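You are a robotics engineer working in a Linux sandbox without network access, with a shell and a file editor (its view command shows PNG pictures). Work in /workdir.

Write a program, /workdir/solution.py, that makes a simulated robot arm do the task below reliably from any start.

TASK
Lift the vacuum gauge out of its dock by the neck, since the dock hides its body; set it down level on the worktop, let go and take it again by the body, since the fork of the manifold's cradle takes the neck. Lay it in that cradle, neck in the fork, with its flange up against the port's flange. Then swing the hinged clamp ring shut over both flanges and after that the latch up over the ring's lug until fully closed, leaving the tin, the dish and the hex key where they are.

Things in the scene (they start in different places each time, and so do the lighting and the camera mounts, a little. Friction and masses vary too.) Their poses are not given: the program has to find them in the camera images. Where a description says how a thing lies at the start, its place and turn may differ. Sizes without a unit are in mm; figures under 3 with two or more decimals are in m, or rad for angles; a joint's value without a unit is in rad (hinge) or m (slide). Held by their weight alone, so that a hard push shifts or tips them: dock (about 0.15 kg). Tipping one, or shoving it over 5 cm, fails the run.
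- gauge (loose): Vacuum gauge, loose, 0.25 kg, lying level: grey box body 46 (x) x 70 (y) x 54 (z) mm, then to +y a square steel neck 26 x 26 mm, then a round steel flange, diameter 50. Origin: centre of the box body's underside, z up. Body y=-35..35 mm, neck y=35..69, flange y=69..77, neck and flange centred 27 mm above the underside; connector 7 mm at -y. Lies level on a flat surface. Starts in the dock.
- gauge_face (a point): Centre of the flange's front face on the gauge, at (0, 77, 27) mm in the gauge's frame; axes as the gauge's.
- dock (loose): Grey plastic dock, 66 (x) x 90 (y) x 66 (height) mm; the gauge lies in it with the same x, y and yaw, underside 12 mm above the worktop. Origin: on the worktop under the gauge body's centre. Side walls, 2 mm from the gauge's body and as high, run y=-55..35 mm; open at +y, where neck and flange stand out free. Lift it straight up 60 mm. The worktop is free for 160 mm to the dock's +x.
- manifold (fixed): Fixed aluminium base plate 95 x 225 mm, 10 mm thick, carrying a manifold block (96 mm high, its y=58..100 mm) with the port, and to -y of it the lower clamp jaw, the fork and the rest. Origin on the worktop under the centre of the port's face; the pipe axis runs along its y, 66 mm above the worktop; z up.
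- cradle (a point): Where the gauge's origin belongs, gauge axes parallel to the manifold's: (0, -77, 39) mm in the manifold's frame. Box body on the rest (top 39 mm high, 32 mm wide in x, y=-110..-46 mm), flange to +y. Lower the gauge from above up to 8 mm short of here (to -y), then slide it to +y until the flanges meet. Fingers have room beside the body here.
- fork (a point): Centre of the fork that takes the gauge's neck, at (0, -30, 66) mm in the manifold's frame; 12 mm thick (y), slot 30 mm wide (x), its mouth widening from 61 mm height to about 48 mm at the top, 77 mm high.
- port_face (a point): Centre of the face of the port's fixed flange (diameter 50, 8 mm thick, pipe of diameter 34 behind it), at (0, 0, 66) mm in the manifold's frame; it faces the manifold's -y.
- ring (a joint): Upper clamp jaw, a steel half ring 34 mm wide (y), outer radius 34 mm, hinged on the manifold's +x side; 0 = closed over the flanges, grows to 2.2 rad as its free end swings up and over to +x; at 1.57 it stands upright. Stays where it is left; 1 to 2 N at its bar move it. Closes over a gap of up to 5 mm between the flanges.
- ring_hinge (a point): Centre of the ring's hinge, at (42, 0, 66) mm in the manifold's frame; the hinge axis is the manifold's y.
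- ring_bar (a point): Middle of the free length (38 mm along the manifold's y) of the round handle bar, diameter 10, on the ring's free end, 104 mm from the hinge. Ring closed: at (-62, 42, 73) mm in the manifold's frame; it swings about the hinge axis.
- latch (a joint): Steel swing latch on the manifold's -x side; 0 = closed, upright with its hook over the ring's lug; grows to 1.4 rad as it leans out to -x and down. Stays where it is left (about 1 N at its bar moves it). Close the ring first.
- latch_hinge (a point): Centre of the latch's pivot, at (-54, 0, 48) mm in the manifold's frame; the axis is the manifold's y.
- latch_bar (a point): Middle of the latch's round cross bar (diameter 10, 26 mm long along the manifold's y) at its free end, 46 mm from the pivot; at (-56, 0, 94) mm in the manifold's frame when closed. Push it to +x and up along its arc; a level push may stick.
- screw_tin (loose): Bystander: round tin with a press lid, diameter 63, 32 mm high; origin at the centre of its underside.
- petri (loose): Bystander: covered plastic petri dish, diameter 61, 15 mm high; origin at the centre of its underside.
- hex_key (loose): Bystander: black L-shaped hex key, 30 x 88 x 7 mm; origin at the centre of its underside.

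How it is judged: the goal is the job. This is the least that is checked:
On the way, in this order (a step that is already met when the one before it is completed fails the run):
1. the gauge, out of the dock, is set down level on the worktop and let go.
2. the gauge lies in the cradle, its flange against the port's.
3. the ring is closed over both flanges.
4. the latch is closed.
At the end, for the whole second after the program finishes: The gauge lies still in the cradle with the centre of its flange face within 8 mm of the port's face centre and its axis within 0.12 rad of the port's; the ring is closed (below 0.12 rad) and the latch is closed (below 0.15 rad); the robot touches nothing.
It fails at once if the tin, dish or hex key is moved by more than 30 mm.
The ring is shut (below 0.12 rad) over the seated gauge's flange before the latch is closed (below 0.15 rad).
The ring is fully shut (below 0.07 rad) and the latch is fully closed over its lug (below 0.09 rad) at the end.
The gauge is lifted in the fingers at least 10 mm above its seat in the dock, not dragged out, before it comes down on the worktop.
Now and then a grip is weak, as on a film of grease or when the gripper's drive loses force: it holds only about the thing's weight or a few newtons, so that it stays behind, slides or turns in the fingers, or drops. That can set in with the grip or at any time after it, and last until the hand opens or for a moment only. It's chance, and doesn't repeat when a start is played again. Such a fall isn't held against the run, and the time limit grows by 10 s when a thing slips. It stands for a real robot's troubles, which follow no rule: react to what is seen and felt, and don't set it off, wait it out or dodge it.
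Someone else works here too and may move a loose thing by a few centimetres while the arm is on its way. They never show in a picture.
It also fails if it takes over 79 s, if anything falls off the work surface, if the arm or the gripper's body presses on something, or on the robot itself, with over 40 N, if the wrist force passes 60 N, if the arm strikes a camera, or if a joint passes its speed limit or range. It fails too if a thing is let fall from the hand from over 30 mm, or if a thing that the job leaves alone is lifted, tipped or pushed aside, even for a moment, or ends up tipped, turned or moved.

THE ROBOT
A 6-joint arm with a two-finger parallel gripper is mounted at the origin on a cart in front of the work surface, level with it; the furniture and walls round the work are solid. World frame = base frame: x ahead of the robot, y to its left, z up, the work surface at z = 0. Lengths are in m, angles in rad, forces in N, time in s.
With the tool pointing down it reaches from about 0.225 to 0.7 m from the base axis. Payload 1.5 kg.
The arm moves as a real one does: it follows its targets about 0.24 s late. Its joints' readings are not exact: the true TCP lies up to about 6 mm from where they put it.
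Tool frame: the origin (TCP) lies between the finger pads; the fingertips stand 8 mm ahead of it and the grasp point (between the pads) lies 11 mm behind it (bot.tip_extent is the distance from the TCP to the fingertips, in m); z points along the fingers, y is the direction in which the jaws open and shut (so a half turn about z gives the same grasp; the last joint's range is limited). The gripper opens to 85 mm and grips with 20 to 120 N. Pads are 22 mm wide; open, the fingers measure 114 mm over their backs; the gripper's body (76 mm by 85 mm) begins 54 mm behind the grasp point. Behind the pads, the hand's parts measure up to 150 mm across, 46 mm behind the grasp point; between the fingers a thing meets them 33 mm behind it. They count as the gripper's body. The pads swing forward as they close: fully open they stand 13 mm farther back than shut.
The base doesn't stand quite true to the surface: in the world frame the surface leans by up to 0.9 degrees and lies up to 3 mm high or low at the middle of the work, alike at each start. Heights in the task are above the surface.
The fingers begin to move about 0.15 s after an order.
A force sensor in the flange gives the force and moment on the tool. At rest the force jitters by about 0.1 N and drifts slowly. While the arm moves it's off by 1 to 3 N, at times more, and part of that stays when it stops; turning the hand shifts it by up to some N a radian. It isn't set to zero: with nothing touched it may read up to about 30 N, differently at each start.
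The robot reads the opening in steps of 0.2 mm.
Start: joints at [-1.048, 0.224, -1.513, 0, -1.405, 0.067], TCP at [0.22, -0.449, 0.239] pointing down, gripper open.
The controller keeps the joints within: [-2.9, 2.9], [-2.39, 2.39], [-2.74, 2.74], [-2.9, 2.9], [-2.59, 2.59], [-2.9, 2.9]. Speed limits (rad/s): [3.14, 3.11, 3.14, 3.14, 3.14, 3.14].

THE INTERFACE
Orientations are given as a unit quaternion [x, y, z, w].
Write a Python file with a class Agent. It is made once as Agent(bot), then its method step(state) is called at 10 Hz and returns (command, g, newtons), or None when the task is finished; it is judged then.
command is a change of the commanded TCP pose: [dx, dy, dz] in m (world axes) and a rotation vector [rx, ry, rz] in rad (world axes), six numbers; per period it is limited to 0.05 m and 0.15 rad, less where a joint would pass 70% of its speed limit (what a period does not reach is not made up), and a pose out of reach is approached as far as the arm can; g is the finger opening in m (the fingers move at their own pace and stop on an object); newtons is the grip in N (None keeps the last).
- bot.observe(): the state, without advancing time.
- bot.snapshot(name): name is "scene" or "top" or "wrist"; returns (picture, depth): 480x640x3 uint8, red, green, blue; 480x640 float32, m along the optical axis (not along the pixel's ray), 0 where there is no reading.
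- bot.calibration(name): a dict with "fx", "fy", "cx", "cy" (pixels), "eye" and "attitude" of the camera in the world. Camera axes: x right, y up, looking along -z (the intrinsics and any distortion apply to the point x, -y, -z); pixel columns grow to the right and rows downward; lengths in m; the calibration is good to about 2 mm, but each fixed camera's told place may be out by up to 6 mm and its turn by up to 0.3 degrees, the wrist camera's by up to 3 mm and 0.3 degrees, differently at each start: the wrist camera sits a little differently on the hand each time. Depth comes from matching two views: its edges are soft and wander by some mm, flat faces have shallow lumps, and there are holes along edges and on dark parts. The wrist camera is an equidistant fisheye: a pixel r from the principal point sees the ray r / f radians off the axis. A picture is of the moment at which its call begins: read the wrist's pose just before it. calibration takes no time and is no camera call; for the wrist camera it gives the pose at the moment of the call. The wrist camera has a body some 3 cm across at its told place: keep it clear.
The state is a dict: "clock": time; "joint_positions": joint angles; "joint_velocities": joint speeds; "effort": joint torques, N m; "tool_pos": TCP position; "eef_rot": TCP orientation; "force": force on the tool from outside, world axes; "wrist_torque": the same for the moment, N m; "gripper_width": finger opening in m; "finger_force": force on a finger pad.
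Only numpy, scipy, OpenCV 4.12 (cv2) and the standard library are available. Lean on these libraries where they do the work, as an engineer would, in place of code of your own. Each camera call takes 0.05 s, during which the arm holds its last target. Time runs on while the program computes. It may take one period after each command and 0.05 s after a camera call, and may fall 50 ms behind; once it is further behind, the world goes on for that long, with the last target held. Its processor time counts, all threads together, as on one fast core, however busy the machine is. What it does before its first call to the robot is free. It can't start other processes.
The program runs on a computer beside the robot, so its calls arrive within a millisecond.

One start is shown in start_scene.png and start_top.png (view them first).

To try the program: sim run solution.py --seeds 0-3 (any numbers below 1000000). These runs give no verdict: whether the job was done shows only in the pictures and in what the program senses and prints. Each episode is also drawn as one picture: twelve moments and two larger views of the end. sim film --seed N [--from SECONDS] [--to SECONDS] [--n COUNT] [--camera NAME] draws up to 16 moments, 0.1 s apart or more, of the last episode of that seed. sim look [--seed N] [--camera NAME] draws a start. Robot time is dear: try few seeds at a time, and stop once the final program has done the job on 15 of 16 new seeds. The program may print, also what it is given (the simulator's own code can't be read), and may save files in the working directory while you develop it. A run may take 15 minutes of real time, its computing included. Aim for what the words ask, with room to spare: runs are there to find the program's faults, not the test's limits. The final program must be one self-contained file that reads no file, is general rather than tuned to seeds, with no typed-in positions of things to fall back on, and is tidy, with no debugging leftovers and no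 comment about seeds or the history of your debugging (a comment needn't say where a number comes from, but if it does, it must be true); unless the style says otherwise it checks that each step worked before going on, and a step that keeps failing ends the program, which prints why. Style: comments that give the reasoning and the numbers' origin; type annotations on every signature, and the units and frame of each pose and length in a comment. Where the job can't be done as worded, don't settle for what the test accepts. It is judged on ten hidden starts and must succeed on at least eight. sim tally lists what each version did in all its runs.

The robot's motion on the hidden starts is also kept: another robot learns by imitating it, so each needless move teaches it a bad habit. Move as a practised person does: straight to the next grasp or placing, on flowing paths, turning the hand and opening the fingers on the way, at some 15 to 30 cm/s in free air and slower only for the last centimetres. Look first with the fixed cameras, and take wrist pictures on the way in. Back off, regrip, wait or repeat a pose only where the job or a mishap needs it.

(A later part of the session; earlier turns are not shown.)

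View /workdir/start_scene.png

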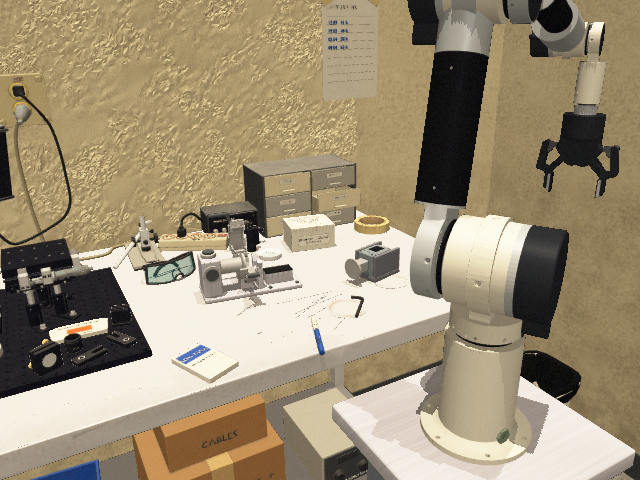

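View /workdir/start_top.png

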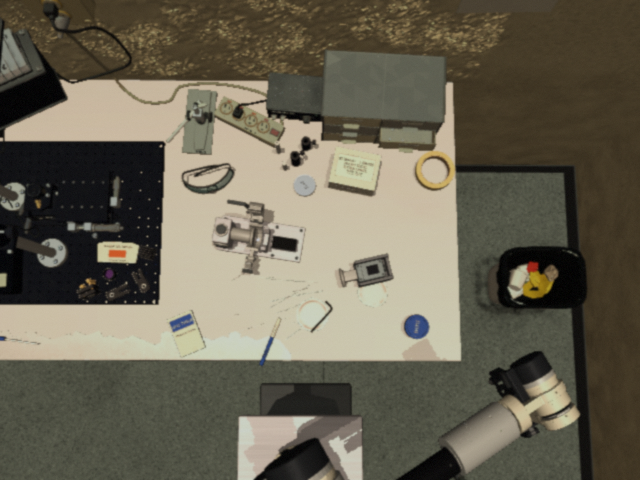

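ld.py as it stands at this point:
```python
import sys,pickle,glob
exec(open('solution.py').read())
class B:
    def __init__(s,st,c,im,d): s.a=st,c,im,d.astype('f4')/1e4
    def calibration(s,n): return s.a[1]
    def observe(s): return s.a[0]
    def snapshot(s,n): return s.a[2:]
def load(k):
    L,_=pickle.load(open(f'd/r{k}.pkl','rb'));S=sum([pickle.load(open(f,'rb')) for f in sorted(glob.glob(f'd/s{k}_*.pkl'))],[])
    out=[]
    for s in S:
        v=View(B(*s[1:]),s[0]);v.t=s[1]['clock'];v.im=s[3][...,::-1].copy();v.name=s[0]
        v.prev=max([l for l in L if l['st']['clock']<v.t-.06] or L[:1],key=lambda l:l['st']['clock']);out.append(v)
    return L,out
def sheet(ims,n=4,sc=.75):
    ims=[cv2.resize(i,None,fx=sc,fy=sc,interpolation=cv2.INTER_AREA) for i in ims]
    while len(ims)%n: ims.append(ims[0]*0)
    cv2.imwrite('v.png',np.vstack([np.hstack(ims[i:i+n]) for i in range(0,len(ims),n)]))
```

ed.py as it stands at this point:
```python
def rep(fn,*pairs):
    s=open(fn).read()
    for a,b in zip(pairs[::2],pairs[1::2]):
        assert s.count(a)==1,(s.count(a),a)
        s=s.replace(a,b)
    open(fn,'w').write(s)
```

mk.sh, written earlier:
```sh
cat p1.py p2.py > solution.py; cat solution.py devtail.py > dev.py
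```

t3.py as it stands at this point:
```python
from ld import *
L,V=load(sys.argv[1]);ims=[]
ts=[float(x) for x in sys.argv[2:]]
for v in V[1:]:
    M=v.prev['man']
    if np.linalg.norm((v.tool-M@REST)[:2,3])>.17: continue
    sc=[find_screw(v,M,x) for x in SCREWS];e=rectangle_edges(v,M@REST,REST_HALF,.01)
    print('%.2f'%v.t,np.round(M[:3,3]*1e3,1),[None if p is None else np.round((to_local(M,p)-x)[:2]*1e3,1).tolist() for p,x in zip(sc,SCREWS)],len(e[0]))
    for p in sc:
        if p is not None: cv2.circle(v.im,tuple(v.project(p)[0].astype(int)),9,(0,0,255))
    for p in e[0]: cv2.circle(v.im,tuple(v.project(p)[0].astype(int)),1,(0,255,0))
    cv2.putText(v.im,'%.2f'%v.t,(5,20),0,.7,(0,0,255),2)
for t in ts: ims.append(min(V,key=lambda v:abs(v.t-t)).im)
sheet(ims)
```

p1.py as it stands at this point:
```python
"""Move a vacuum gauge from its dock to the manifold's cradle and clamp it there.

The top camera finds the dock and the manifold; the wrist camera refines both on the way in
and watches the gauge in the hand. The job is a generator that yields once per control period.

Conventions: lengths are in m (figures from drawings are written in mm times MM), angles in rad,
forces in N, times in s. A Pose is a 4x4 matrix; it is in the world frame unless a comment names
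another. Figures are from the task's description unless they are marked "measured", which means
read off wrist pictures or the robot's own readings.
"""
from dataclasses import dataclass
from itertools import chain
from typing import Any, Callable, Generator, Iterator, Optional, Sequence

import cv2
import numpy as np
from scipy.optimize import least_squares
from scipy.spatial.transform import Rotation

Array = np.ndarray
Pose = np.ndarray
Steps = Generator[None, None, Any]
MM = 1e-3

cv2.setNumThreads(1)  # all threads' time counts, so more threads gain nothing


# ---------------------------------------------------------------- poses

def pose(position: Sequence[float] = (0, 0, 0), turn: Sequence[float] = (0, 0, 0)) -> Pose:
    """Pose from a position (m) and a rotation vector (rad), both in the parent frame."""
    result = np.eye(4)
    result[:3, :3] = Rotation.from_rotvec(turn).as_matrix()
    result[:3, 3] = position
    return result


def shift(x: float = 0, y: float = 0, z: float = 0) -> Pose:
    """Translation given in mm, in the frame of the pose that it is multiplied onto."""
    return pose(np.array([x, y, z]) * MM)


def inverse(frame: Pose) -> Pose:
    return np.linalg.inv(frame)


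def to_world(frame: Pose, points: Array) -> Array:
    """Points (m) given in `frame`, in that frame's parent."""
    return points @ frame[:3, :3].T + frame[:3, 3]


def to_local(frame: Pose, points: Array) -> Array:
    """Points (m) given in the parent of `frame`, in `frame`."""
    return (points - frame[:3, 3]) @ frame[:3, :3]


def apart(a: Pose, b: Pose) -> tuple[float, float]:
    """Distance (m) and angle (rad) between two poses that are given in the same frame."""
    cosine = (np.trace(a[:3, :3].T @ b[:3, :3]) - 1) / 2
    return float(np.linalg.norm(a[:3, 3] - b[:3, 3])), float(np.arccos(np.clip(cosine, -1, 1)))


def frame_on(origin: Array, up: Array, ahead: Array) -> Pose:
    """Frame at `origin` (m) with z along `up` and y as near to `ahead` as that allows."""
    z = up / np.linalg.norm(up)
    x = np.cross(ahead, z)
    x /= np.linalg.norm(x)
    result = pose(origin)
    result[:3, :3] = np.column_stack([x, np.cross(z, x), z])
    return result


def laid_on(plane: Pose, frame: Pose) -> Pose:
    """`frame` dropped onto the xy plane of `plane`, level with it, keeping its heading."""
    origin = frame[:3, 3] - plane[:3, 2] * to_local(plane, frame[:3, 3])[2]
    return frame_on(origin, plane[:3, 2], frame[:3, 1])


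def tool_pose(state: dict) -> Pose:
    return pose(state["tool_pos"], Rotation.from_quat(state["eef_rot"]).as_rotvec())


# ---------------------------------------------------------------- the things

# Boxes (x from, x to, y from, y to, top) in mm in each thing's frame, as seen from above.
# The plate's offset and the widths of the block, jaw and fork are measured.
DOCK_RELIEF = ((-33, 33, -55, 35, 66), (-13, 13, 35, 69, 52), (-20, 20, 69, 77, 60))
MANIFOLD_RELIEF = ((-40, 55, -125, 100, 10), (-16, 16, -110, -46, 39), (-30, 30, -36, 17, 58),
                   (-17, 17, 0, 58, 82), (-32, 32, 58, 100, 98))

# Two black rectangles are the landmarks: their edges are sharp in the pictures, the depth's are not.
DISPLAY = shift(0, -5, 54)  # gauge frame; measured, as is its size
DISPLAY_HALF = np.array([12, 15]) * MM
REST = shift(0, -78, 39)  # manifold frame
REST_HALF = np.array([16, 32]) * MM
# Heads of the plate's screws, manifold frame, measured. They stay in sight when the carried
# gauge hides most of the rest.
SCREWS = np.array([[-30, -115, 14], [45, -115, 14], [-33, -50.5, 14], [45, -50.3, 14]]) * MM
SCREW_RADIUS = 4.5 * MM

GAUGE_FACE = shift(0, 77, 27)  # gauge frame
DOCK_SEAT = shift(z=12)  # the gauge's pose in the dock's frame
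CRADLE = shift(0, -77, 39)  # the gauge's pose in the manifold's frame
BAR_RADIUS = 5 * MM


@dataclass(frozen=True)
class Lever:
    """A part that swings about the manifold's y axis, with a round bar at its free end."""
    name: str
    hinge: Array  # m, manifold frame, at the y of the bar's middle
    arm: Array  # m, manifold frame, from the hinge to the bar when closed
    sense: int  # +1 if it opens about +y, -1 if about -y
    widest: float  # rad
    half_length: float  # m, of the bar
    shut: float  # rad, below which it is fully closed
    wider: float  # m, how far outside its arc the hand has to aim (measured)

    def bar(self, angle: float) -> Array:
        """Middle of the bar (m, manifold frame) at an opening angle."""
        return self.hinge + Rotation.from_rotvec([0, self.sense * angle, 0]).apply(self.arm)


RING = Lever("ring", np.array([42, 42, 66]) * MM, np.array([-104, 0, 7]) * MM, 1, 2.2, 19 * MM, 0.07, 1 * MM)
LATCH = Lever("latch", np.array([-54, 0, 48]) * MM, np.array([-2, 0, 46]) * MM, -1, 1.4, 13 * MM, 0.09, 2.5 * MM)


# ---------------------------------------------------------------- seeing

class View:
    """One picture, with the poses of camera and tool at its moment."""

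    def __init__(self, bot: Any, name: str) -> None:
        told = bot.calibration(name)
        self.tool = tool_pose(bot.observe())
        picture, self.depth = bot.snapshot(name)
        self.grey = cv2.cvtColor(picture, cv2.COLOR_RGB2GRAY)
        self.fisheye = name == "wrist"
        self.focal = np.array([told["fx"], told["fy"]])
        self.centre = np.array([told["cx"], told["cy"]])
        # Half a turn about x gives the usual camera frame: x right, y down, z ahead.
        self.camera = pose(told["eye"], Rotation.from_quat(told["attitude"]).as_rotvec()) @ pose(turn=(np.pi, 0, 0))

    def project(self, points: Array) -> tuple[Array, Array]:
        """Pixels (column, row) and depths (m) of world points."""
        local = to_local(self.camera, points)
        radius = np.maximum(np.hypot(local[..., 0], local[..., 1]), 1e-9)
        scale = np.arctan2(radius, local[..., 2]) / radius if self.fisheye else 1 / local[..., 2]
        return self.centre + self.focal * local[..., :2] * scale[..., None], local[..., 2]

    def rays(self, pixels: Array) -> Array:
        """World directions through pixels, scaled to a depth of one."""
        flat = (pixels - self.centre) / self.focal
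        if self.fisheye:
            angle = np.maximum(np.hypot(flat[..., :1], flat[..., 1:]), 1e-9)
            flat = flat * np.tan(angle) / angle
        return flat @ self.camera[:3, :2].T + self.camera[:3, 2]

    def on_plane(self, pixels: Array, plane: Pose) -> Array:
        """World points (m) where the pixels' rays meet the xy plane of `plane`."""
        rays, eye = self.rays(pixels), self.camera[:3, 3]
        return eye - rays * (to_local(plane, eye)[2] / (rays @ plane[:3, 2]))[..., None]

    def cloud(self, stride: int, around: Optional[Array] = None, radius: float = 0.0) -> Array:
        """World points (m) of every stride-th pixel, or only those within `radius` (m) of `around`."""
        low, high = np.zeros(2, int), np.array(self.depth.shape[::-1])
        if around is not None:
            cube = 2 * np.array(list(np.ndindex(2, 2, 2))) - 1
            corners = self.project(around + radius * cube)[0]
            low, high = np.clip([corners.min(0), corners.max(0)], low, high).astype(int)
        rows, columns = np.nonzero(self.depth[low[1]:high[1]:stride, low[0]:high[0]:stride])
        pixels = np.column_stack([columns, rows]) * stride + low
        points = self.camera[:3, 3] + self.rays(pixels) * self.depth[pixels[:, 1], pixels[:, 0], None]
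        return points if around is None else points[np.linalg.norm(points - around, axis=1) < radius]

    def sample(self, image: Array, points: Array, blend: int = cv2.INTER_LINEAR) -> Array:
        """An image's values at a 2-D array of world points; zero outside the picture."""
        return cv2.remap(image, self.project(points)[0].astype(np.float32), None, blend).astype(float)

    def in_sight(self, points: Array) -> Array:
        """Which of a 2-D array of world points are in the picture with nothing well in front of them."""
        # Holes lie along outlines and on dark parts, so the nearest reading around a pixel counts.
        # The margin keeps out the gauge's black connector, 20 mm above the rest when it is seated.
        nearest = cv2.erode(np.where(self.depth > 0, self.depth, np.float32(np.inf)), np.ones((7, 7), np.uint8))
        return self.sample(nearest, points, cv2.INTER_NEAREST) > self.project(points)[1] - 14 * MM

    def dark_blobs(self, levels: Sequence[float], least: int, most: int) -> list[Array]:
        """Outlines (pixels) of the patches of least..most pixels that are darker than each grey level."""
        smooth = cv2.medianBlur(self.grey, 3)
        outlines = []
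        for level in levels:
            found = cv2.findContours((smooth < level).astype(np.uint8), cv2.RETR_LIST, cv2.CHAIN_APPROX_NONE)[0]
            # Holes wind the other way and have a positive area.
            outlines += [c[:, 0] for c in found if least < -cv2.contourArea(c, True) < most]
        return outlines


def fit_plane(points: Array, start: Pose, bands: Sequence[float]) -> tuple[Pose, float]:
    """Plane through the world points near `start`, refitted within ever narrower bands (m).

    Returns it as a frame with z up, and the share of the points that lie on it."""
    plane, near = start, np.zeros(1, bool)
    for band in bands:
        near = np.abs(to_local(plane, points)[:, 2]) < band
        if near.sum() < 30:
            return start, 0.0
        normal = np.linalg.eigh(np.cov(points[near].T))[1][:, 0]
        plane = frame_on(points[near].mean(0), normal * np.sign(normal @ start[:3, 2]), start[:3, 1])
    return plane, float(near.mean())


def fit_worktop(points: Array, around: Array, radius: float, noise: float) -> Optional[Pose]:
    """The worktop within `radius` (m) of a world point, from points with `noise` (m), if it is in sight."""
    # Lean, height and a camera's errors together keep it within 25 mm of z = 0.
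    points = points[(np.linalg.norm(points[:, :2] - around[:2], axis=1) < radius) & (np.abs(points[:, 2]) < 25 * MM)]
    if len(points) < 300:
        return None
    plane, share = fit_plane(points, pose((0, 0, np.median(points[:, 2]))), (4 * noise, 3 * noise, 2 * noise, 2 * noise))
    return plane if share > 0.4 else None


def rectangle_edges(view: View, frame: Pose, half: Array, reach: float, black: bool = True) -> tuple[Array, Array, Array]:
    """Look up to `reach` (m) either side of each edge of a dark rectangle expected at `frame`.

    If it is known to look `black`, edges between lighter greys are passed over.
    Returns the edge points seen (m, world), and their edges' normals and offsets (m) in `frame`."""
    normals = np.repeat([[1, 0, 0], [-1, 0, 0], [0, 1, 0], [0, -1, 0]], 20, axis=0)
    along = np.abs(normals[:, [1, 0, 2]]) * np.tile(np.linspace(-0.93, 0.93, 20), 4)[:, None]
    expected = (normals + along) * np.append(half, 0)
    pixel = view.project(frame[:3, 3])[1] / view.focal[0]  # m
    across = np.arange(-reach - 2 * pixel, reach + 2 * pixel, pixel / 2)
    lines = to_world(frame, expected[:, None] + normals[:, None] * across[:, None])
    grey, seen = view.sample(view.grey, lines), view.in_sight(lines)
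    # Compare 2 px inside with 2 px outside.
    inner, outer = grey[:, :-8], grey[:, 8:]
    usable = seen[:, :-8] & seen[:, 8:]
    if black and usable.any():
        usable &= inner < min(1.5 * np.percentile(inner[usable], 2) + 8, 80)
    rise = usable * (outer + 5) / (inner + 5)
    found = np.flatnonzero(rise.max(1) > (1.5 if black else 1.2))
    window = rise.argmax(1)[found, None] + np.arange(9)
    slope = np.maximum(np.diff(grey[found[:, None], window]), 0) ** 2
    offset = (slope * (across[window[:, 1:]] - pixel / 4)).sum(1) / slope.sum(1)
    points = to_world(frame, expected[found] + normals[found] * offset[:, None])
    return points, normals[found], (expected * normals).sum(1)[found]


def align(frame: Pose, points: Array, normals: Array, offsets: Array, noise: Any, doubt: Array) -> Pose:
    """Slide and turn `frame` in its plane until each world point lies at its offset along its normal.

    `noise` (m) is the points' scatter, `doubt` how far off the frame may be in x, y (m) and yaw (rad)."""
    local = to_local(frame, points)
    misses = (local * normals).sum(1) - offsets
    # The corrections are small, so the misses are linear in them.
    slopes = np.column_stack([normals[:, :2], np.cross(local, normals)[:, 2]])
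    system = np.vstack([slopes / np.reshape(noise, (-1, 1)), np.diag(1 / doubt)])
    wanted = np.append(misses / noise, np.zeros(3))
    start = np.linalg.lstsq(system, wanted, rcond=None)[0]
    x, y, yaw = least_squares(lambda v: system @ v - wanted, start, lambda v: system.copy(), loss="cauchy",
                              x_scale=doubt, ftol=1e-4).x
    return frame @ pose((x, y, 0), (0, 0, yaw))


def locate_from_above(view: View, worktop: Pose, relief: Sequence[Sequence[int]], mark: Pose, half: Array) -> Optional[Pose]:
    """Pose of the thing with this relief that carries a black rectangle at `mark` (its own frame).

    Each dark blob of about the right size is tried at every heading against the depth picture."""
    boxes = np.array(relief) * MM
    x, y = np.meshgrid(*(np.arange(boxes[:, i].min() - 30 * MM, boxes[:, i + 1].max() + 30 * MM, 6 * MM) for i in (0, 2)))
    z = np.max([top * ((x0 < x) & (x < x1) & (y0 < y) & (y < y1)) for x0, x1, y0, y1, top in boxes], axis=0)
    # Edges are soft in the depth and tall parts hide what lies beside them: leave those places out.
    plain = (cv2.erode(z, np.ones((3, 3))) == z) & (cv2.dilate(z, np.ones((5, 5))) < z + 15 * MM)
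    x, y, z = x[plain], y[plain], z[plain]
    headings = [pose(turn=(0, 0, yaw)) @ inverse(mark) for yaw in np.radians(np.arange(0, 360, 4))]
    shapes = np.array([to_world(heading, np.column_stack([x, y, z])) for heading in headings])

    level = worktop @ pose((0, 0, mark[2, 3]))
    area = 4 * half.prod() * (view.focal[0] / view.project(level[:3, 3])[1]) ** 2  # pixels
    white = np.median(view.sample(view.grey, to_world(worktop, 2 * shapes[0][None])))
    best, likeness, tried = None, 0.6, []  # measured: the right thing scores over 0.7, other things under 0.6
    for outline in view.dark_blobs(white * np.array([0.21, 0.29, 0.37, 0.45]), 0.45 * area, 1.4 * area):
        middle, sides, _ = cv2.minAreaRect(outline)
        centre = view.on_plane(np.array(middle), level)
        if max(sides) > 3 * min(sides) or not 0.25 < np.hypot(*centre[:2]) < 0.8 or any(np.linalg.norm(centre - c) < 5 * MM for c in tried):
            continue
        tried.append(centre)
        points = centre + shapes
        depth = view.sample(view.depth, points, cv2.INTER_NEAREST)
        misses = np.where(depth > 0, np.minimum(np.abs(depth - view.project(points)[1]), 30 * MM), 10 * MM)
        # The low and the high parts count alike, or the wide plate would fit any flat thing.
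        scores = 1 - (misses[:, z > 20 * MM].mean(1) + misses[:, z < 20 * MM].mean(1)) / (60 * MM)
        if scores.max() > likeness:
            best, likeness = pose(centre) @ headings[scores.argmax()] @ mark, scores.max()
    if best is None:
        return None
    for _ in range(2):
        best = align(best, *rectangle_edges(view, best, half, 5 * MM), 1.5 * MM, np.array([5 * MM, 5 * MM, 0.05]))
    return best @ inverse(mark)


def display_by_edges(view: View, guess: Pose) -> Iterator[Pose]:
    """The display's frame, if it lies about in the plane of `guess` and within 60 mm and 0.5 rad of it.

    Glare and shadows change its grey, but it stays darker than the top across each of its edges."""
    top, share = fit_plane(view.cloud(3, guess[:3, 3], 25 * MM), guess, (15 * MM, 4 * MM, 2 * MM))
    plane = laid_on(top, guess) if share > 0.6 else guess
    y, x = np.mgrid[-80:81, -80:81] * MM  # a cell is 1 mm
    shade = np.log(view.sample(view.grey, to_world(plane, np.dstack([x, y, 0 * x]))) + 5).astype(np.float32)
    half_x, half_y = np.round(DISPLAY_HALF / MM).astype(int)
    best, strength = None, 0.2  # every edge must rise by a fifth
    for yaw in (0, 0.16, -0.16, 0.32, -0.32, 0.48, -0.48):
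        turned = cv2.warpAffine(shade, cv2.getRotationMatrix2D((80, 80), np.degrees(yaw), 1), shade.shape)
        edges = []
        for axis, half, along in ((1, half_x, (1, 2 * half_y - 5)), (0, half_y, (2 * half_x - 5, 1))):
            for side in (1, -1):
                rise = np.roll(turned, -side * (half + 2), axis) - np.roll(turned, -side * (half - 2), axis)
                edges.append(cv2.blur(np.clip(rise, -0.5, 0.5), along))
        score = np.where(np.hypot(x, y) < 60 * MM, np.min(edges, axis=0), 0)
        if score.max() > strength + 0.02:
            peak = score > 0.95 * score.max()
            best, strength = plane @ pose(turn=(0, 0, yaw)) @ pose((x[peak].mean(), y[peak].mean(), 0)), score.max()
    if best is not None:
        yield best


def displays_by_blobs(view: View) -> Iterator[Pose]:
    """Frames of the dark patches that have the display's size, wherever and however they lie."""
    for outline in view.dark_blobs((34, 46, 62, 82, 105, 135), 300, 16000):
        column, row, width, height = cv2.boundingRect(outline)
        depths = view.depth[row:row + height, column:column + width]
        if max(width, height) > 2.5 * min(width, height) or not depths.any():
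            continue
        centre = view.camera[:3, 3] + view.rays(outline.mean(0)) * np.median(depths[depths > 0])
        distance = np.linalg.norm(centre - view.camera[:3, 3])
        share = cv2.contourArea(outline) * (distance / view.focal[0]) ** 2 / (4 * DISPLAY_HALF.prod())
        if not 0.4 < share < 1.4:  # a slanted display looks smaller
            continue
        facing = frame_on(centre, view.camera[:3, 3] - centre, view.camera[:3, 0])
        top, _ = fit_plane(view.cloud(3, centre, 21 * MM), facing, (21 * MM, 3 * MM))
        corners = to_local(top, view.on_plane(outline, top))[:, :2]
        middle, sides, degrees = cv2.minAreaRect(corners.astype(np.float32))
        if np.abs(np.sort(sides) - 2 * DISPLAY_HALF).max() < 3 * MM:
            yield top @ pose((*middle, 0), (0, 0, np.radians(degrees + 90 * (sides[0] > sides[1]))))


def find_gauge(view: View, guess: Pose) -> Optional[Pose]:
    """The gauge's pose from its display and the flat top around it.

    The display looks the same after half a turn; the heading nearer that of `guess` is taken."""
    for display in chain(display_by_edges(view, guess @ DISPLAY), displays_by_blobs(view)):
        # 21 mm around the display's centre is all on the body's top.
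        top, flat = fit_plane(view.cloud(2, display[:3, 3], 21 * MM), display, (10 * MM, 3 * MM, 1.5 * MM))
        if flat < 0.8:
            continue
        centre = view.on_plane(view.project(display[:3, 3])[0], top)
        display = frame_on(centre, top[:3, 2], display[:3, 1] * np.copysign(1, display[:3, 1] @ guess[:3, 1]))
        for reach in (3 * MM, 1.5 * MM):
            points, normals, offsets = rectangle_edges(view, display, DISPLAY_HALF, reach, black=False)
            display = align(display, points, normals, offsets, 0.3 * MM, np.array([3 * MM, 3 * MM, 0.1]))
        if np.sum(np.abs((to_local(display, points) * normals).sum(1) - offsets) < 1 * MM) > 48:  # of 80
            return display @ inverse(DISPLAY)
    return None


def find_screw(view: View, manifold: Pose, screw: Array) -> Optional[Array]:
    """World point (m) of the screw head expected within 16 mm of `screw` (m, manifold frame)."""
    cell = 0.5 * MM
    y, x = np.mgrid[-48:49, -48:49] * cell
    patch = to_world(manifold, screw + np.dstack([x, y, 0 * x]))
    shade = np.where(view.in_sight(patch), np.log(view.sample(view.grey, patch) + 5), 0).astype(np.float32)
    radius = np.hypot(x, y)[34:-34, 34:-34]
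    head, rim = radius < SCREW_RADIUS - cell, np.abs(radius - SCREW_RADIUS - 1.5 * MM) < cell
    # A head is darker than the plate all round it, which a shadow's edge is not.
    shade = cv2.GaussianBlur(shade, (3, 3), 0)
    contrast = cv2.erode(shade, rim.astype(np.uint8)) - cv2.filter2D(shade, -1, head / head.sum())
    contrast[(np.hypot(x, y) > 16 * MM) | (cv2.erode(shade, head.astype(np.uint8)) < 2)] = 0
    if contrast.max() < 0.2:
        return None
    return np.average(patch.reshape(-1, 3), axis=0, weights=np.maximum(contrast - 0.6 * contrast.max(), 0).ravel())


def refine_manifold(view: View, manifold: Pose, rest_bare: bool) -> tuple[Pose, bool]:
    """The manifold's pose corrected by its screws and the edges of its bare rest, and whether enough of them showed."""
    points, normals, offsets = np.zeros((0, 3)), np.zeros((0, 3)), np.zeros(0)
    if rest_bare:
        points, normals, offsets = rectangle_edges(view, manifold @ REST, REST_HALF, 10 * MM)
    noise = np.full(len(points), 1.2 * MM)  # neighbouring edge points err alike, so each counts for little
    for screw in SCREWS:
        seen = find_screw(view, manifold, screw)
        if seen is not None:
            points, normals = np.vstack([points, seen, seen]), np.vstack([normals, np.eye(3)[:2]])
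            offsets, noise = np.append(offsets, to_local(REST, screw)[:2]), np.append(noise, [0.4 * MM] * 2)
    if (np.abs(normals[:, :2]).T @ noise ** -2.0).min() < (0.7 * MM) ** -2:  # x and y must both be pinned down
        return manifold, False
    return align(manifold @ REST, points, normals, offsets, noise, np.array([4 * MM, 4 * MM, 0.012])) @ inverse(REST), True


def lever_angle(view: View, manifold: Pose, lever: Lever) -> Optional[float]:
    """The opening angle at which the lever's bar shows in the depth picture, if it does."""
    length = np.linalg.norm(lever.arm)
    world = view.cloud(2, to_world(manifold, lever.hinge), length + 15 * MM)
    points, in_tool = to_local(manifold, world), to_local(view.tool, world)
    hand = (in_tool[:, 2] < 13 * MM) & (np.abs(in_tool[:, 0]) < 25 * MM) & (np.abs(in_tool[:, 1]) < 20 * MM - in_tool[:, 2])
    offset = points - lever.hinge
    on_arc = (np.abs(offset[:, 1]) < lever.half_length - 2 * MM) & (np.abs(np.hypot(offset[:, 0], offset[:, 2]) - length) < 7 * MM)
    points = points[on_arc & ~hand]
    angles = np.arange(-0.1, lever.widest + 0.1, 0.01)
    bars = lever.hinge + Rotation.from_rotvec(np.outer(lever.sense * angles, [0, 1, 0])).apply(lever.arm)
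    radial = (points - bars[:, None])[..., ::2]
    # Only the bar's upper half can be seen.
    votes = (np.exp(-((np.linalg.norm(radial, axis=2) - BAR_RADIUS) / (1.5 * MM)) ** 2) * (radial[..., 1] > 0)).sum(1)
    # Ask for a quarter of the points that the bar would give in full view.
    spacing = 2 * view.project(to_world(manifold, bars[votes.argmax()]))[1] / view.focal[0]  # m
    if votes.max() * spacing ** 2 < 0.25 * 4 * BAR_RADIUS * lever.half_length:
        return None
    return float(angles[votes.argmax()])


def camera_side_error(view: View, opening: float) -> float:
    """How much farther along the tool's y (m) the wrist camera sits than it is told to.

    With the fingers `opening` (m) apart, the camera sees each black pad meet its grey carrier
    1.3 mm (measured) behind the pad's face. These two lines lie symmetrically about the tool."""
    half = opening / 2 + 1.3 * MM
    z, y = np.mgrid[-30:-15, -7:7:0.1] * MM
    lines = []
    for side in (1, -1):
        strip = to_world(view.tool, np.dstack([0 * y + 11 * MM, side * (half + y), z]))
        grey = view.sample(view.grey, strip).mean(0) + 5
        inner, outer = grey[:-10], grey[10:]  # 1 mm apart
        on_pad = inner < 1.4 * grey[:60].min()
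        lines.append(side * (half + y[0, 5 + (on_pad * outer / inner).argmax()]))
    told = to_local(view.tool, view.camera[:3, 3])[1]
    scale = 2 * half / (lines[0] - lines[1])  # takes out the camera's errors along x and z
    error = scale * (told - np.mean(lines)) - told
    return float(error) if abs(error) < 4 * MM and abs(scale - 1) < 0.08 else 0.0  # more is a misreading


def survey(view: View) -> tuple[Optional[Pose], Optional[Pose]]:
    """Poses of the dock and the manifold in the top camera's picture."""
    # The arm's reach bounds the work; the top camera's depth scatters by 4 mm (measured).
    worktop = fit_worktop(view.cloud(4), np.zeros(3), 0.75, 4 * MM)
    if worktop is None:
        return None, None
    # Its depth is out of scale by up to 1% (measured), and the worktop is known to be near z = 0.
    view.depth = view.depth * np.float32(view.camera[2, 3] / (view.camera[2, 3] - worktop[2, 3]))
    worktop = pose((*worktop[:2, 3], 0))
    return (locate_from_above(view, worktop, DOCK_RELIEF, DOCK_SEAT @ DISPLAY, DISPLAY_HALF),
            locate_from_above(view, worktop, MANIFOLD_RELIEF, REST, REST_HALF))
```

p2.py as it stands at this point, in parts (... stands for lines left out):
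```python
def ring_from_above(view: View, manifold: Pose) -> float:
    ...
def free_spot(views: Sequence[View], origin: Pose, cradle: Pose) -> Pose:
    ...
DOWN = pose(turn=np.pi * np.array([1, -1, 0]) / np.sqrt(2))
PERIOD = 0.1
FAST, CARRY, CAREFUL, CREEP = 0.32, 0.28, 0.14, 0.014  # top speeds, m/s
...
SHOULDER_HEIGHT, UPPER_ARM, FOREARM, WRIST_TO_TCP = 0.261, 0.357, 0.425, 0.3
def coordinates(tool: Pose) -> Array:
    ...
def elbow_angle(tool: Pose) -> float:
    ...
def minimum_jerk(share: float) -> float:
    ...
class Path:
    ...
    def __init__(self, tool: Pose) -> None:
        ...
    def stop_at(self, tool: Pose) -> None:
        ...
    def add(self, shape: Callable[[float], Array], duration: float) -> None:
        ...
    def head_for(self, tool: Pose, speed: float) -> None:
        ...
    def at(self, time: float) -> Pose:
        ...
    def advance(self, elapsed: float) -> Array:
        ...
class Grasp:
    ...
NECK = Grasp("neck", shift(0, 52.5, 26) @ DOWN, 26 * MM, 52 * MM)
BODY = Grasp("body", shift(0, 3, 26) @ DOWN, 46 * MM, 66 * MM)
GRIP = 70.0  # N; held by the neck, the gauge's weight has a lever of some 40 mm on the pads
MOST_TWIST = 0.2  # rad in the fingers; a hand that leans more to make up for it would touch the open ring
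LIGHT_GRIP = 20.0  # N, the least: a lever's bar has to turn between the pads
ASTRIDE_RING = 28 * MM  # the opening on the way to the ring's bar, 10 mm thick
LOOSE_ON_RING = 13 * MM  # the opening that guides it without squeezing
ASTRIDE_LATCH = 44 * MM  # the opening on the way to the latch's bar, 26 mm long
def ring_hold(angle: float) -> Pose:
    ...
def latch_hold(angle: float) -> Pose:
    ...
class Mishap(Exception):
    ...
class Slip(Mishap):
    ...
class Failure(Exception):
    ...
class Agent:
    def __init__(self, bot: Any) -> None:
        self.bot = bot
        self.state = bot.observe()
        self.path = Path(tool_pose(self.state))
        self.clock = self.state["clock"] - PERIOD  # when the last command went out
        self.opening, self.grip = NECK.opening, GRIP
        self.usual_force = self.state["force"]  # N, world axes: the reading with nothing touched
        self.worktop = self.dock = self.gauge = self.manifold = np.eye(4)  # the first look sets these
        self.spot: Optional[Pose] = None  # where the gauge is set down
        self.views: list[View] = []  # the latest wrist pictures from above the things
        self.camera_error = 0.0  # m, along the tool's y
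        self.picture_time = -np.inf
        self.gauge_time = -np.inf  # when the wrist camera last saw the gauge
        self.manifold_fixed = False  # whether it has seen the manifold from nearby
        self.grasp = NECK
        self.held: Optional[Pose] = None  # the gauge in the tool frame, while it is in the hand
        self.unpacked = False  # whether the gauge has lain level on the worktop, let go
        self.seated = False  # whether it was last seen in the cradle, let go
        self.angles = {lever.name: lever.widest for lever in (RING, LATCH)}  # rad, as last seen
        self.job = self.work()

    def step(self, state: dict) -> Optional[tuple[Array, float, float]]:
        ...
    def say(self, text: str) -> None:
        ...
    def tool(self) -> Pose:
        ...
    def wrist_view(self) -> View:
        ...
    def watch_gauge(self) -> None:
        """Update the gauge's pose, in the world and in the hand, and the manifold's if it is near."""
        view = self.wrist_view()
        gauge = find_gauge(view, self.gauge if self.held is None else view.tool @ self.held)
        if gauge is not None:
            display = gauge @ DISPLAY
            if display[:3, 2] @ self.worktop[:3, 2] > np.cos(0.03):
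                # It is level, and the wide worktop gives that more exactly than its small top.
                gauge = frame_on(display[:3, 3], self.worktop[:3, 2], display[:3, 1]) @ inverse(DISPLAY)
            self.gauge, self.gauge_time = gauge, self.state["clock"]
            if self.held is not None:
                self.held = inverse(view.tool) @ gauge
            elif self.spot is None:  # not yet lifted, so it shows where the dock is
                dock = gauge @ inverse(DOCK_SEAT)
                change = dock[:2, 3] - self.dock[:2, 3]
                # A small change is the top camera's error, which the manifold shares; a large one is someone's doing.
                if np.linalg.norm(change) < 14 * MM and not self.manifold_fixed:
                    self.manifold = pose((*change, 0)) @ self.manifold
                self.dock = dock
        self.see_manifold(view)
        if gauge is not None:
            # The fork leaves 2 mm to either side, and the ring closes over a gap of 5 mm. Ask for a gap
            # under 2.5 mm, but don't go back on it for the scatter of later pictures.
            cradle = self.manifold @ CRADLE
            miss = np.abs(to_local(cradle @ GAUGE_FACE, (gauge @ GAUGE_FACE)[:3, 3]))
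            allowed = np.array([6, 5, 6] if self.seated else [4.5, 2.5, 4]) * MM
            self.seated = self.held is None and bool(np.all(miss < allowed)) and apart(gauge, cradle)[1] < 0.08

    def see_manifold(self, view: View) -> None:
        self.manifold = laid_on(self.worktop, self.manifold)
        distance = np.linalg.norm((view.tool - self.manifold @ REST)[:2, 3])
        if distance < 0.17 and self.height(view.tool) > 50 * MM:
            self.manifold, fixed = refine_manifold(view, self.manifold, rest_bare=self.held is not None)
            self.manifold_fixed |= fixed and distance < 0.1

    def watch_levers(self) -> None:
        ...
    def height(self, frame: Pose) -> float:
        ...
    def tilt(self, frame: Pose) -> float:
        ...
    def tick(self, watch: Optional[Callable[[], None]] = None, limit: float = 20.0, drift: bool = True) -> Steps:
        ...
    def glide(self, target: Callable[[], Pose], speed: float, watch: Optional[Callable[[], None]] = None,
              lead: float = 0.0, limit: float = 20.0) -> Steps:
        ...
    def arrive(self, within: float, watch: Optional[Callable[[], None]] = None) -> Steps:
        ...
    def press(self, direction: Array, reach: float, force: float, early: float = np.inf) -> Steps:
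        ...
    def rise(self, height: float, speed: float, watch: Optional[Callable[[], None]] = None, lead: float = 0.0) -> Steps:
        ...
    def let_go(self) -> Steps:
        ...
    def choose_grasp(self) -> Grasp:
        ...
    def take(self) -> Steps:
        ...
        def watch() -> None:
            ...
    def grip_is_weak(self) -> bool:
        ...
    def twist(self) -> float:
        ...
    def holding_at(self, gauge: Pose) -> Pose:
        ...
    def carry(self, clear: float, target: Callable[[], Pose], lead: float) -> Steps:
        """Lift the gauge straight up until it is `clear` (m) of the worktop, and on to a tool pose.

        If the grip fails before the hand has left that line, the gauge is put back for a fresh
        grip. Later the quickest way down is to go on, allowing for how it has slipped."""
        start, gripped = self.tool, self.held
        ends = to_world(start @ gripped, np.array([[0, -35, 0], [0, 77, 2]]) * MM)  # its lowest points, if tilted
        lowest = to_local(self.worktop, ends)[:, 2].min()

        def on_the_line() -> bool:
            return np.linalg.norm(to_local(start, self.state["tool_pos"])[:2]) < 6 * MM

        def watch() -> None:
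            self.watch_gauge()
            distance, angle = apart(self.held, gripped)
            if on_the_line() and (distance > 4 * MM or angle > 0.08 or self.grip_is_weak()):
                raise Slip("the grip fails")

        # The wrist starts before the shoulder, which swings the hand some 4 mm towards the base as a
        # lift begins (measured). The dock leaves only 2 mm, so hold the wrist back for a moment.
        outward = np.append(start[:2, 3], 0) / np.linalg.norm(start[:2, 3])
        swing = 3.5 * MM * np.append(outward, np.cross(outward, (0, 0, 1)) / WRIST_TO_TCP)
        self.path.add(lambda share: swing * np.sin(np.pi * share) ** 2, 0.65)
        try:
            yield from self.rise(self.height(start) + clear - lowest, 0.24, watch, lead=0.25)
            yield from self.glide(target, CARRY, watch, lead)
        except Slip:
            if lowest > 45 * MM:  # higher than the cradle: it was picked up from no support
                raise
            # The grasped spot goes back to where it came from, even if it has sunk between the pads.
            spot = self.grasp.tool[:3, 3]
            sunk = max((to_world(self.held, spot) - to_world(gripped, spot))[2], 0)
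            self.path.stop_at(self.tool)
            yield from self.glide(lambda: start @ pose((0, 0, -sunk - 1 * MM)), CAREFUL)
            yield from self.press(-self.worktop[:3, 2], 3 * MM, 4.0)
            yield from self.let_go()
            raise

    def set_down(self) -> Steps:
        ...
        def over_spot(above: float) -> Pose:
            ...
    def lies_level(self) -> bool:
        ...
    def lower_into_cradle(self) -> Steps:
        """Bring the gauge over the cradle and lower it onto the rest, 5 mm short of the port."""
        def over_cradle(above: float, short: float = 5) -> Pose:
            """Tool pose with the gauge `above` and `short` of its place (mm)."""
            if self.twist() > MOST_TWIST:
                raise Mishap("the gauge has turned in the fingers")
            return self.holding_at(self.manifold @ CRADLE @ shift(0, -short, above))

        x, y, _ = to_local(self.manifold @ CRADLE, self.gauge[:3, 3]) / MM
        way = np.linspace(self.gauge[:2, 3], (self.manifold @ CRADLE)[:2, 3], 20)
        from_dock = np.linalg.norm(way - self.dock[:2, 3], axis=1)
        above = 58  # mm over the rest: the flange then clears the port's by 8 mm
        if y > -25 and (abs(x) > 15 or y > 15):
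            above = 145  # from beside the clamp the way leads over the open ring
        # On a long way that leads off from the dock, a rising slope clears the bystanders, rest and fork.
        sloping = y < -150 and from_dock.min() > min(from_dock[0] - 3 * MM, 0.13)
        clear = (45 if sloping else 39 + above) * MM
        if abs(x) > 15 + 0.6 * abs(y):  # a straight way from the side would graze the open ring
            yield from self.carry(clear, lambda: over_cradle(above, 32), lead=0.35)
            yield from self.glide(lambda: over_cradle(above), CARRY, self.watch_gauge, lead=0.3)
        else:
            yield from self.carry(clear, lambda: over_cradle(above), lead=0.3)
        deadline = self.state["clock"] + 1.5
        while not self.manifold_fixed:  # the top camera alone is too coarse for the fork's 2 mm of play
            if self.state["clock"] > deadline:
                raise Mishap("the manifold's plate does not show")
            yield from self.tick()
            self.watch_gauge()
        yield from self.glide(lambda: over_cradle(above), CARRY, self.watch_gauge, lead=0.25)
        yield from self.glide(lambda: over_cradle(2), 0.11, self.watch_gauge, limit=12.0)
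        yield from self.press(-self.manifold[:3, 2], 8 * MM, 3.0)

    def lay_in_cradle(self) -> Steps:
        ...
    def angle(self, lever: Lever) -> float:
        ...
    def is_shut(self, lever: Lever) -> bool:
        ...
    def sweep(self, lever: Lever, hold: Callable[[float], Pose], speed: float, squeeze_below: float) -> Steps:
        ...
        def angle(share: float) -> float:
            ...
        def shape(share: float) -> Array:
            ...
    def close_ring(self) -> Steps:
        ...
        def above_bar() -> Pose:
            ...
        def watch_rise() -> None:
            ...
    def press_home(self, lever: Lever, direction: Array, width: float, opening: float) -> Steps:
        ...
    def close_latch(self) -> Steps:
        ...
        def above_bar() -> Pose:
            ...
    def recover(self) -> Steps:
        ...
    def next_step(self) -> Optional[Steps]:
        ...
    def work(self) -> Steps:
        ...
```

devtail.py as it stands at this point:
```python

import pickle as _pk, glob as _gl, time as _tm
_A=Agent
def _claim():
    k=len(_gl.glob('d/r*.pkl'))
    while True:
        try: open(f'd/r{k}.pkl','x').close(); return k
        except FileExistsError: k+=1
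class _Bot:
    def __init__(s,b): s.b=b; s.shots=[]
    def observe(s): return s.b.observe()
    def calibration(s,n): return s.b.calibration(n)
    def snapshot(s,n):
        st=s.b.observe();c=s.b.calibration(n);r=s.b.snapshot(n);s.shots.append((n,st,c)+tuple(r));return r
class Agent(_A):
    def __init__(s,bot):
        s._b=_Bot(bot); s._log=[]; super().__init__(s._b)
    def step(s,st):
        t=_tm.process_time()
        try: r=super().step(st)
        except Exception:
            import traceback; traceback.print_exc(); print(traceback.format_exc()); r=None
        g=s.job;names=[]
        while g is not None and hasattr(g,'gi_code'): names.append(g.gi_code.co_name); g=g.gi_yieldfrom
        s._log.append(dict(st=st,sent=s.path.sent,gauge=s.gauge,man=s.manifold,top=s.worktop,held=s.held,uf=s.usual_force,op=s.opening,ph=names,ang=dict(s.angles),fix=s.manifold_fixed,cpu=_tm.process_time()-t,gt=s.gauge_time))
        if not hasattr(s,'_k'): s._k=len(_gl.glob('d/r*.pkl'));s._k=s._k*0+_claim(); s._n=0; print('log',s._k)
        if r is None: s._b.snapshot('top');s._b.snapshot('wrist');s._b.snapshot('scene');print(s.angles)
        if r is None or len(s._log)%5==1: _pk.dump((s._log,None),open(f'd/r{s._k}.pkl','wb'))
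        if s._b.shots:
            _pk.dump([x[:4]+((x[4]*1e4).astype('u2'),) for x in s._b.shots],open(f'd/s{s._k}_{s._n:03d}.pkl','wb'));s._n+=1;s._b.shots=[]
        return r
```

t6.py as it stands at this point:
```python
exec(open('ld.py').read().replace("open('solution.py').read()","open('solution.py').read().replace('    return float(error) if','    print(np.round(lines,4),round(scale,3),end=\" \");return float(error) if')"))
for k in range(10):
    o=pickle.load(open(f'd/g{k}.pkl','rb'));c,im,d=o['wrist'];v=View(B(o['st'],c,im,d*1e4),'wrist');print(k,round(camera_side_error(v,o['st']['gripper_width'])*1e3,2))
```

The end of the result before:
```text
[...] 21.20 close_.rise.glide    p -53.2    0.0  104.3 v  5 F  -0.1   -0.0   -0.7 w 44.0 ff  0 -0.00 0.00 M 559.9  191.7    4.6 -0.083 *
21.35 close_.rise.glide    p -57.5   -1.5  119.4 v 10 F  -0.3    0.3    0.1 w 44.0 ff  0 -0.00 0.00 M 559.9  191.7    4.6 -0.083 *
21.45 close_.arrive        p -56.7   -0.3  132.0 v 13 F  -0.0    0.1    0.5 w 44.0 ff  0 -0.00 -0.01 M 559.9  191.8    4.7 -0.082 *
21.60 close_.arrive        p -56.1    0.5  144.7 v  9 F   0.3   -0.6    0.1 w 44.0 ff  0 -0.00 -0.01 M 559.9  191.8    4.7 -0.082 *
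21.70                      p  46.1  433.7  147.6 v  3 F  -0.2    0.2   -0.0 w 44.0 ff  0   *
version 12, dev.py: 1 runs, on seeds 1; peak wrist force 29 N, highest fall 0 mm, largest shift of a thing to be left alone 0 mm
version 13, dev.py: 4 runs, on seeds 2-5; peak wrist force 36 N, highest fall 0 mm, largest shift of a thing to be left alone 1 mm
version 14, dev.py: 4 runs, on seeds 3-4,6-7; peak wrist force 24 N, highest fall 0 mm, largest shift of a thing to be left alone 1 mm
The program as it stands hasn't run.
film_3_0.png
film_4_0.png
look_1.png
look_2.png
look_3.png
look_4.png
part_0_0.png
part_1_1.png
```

```bash
cd /workdir; sed -i 's/e=rectangle_edges(v,M@REST,REST_HALF,.01)/e=rectangle_edges(v,M@REST,REST_HALF,.01);res=np.round(((to_local(M@REST,e[0])*e[1]).sum(1)-e[2])*1e3,1)/; s/,len(e\[0\]))/,res)/; s/for v in V\[1:\]:/for v in [v for v in V[2:] if v.t<12.5]:/' t3.py; python3 t3.py 14 9.75 9.9 10.15 10.4; python3 - <<'E'
import cv2
im=cv2.imread('v.png');cv2.imwrite('v.png',cv2.resize(__import__('numpy').hstack([im[70:260,i*480+110:i*480+330] for i in range(4)]),None,fx=2.1,fy=2.1))
E
```

View /workdir/v.png

```text
9.25 [560.6 185.4   5.4] [None, None, None, None] []
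9.50 [560.6 185.4   5.4] [None, None, None, None] []
9.75 [560.6 185.4   5.3] [None, None, None, None] []
9.90 [560.6 185.4   5.1] [[-0.5, 2.7], None, None, None] []
10.15 [561.2 188.1   5.1] [[-0.0, 0.5], [-0.9, 1.4], None, None] [3.5 3.6 3.3 3.3 3.4 3.4]
10.40 [561.2 184.9   5.1] [[-0.5, 3.9], [-1.4, 4.5], None, None] [ 1.  -3.9 -3.9 -3.9 -4.  -4.  -4.1]
10.65 [560.5 189.1   4.9] [[-0.4, -0.2], [-1.4, -0.0], None, None] []
10.90 [560.5 189.    4.9] [[-0.6, -0.2], [-1.7, -0.2], None, None] []
12.35 [560.3 188.8   4.8] [[-0.6, 0.1], [-1.7, 0.1], None, None] [4. 4. 4. 4.]
```

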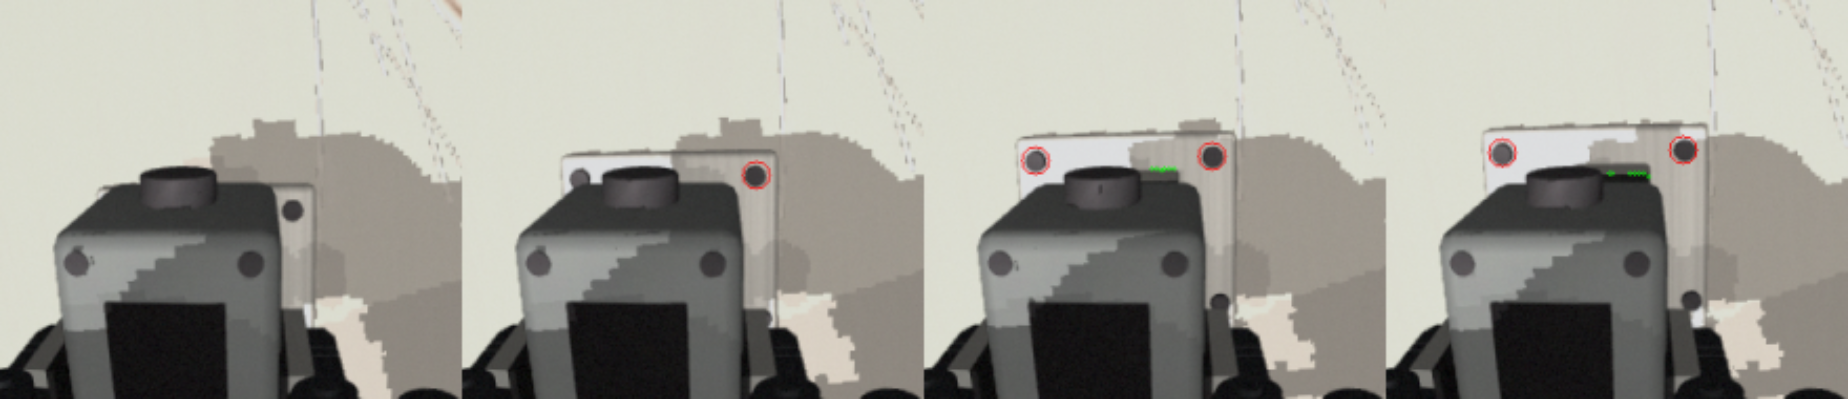

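```bash
cd /workdir; cat > t9.py <<'E'
from ld import *
o=pickle.load(open('d/g0.pkl','rb'));c,im,d=o['top'];D,M=survey(View(B(o['st'],c,im,d*1e4),'top'))
S=pickle.load(open('d/survey.pkl','rb'))[1]+pickle.load(open('d/survey0.pkl','rb'))[1]
rays=[[] for _ in SCREWS]
for s in S:
    v=View(B(s[1],s[2],s[3],s[4]*1e4),'wrist');w=fit_worktop(v.cloud(6),M[:3,3],.2,1e-3)
    if w is None: continue
    m=laid_on(w,M)@REST
    for r in (.01,.003,.002): e=rectangle_edges(v,m,REST_HALF,r);m=align(m,*e,.0003,np.array([.01,.01,.1])) if len(e[0]) else m
    if len(e[0])<70: continue
    m=m@inverse(REST)
    for i,x in enumerate(SCREWS):
        p=find_screw(v,m,x)
        if p is not None: rays[i].append((to_local(m,v.camera[:3,3]),to_local(m,p)))
for R_ in rays:
    A=0;b=0
    for e,p in R_: u=(p-e)/np.linalg.norm(p-e);P=np.eye(3)-np.outer(u,u);A=A+P;b=b+P@e
    print(len(R_),np.round(np.linalg.solve(A,b)*1e3,2))
E
python3 t9.py
```

```text
10 [ -29.98 -115.19   11.04]
10 [  45.28 -115.28   11.41]
10 [-33.23 -50.41  11.55]
9 [ 45.11 -50.04  11.7 ]
```

```bash
cd /workdir; python3 - <<'E'
from ed import rep
s=open('p1.py').read()
a=s.index("def find_screw(");b=s.index("def lever_angle(")
s=s[:a]+'''def find_screw(view: View, manifold: Pose, screw: Array, reach: float) -> Optional[Array]:
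    """World point (m) of the screw head expected within `reach` (m) of `screw` (m, manifold frame)."""
    cell = 0.5 * MM
    count = int((reach + 8 * MM) / cell)
    y, x = np.mgrid[-count:count + 1, -count:count + 1] * cell
    patch = to_world(manifold, screw + np.dstack([x, y, 0 * x]))
    shade = np.where(view.in_sight(patch), np.log(view.sample(view.grey, patch) + 5), 0).astype(np.float32)
    shade = cv2.GaussianBlur(shade, (3, 3), 0)
    radius = np.hypot(*np.mgrid[-14:15, -14:15]) * cell
    head, rim = radius < SCREW_RADIUS - cell, np.abs(radius - SCREW_RADIUS - 1.5 * MM) < cell
    # A head is darker than the plate all round it, which a shadow's edge is not.
    contrast = cv2.erode(shade, rim.astype(np.uint8)) - cv2.filter2D(shade, -1, head / head.sum())
    contrast[(np.hypot(x, y) > reach) | (cv2.erode(shade, head.astype(np.uint8)) < 2)] = 0  # or partly hidden
    if contrast.max() < 0.2:
        return None
    near_peak = np.hypot(x - x.flat[contrast.argmax()], y - y.flat[contrast.argmax()]) < SCREW_RADIUS
    return np.average(patch[near_peak], axis=0, weights=np.maximum(contrast[near_peak] - 0.6 * contrast.max(), 0))


def refine_manifold(view: View, manifold: Pose, reach: float) -> tuple[Pose, int]:
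    """The manifold's pose, at most `reach` (m) off, corrected by the plate's screws; and how many showed."""
    seen = [(point, screw) for screw in SCREWS if (point := find_screw(view, manifold, screw, reach)) is not None]
    if not seen:
        return manifold, 0
    # Each screw gives an x and a y. The fit turns about the rest, which the top camera located.
    points = np.repeat([point for point, _ in seen], 2, axis=0)
    offsets = np.ravel([to_local(REST, screw)[:2] for _, screw in seen])
    normals = np.tile(np.eye(3)[:2], (len(seen), 1))
    rest = align(manifold @ REST, points, normals, offsets, 0.4 * MM, np.array([reach / 3, reach / 3, 0.012]))
    return rest @ inverse(REST), len(seen)


'''+s[b:]
a=s.index("    def dark_blobs(");b=s.index("def fit_plane(")
s=s[:a].rstrip()+'''


def blobs(masks: Iterable[Array], least: float, most: float) -> Iterator[Array]:
    """Outlines (pixels) of the patches of least..most pixels in each of the masks."""
    for mask in masks:
        for outline in cv2.findContours(mask.astype(np.uint8), cv2.RETR_LIST, cv2.CHAIN_APPROX_NONE)[0]:
            if least < -cv2.contourArea(outline, True) < most:  # holes wind the other way
                yield outline[:, 0]


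'''+s[b:]
open('p1.py','w').write(s)
rep('p1.py',"Generator, Iterator","Generator, Iterable, Iterator",
"[[-30, -115, 14], [45, -115, 14], [-33, -50.5, 14], [45, -50.3, 14]]","[[-30, -115, 11.5], [45, -115, 11.5], [-33, -50, 11.5], [45, -50, 11.5]]",
"They stay in sight when the carried\n# gauge hides most of the rest.","The rear ones stay in sight when the\n# carried gauge hides the rest.",
"shift(0, -5, 54)","shift(0, -6, 54)",
"    for outline in view.dark_blobs((34, 46, 62, 82, 105, 135), 300, 16000):","    grey = cv2.medianBlur(view.grey, 3)\n    for outline in blobs((grey < level for level in (34, 46, 62, 82, 105, 135)), 300, 16000):",
'''    for outline in view.dark_blobs(white * np.array([0.21, 0.29, 0.37, 0.45]), 0.45 * area, 1.4 * area):
''','''    dark = blobs((view.grey < share * white for share in (0.21, 0.29, 0.37, 0.45, 0.55)), 0.45 * area, 1.4 * area)
    # Glare can lighten the rectangle, so the middles of the flat tops at its height are tried as well.
    pixels = np.dstack(np.meshgrid(np.arange(view.depth.shape[1]), np.arange(view.depth.shape[0])))
    at_height = np.abs(view.camera[2, 3] + view.rays(pixels)[..., 2] * cv2.medianBlur(view.depth, 5) - level[2, 3]) < 12 * MM
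    flat = blobs([cv2.erode(at_height.astype(np.uint8), np.ones((5, 5), np.uint8))], 0.2 * area, 12 * area)
    for outline in chain(dark, flat):
''',"Each dark blob of about the right size is","Each place where the rectangle may be is",
"        if scores.max() > likeness:","        if scores.max() > likeness + 0.02:",
'''        # The margin keeps out the gauge's black connector, 20 mm above the rest when it is seated.
''','',
'''        nearest = cv2.erode(np.where(self.depth > 0, self.depth, np.float32(np.inf)), np.ones((7, 7), np.uint8))
        return self.sample(nearest, points, cv2.INTER_NEAREST)''','''        if self.nearest is None:
            self.nearest = cv2.erode(np.where(self.depth > 0, self.depth, np.float32(np.inf)), np.ones((7, 7), np.uint8))
        return self.sample(self.nearest, points, cv2.INTER_NEAREST)''',
'''        self.fisheye =''','''        self.nearest: Optional[Array] = None  # m, see `in_sight`
        self.fisheye =''',"noise: Any, doubt","noise: float, doubt","slopes / np.reshape(noise, (-1, 1))","slopes / noise")
rep('p2.py','''            self.manifold, fixed = refine_manifold(view, self.manifold, rest_bare=self.held is not None)
            self.manifold_fixed |= fixed and distance < 0.1
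''','''            self.manifold, screws = refine_manifold(view, self.manifold, (10 if self.screws_seen > 1 else 24) * MM)
            if distance < 0.1:
                self.screws_seen = max(self.screws_seen, screws)
''',"self.manifold_fixed = False  # whether it has seen the manifold from nearby","self.screws_seen = 0  # the most of the manifold's screws that it has seen at once from nearby",
" and not self.manifold_fixed:"," and not self.screws_seen:","while not self.manifold_fixed:","while not self.screws_seen:",
"0.24, watch, lead=0.25)","0.24, watch, lead=0.25 if clear > 66 * MM else 0.45)",
"        try:\n            yield from self.rise(self.height(start) + clear","        try:\n            # A lift that has to pass the dock's walls stays straight for longer.\n            yield from self.rise(self.height(start) + clear")
rep('devtail.py',"fix=s.manifold_fixed","fix=s.screws_seen")
E
sh mk.sh; cat > t10.py <<'E'
from ld import *
import time
for k in range(10):
    o=pickle.load(open(f'd/g{k}.pkl','rb'));c,im,d=o['top'];t=time.time();D,M=survey(View(B(o['st'],c,im,d*1e4),'top'));t=time.time()-t
    v=View(B(o['st'],c,im,d*1e4),'top');v.grey=np.maximum(v.grey,150);D2,M2=survey(v)
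    print(k,np.round(D[:2,3]*1e3,1),np.round(M[:2,3]*1e3,1),round(t,2),[None if b is None else np.round(apart(a,b),3).tolist() for a,b in((D,D2),(M,M2))])
E
OMP_NUM_THREADS=1 python3 t10.py
```

```text
0 [ 492.4 -304.6] [577.1  28.4] 0.17 [[0.009, 0.024], None]
1 [ 480.6 -340.1] [580.8 114.9] 0.16 [[0.007, 0.041], [0.003, 0.072]]
2 [ 604.4 -149.1] [545.2  78. ] 0.14 [[0.013, 0.008], [0.027, 0.074]]
3 [ 571.6 -331.4] [494.3 123.1] 0.14 [[0.01, 0.09], None]
4 [ 576.  -306.3] [518.5 201.6] 0.13 [[0.01, 0.108], None]
5 [ 445.3 -329.6] [620.7 132.4] 0.14 [[0.007, 0.02], None]
6 [ 435.3 -233. ] [555.9 182.4] 0.13 [[0.009, 0.073], [0.026, 0.022]]
7 [ 510.8 -186.4] [486.3 142.3] 0.15 [[0.01, 0.085], [0.001, 0.068]]
8 [ 597.1 -324.4] [496.3 125.3] 0.11 [[0.01, 0.153], None]
9 [ 578.9 -297.2] [530.  153.4] 0.15 [[0.024, 0.124], [0.002, 0.001]]
```

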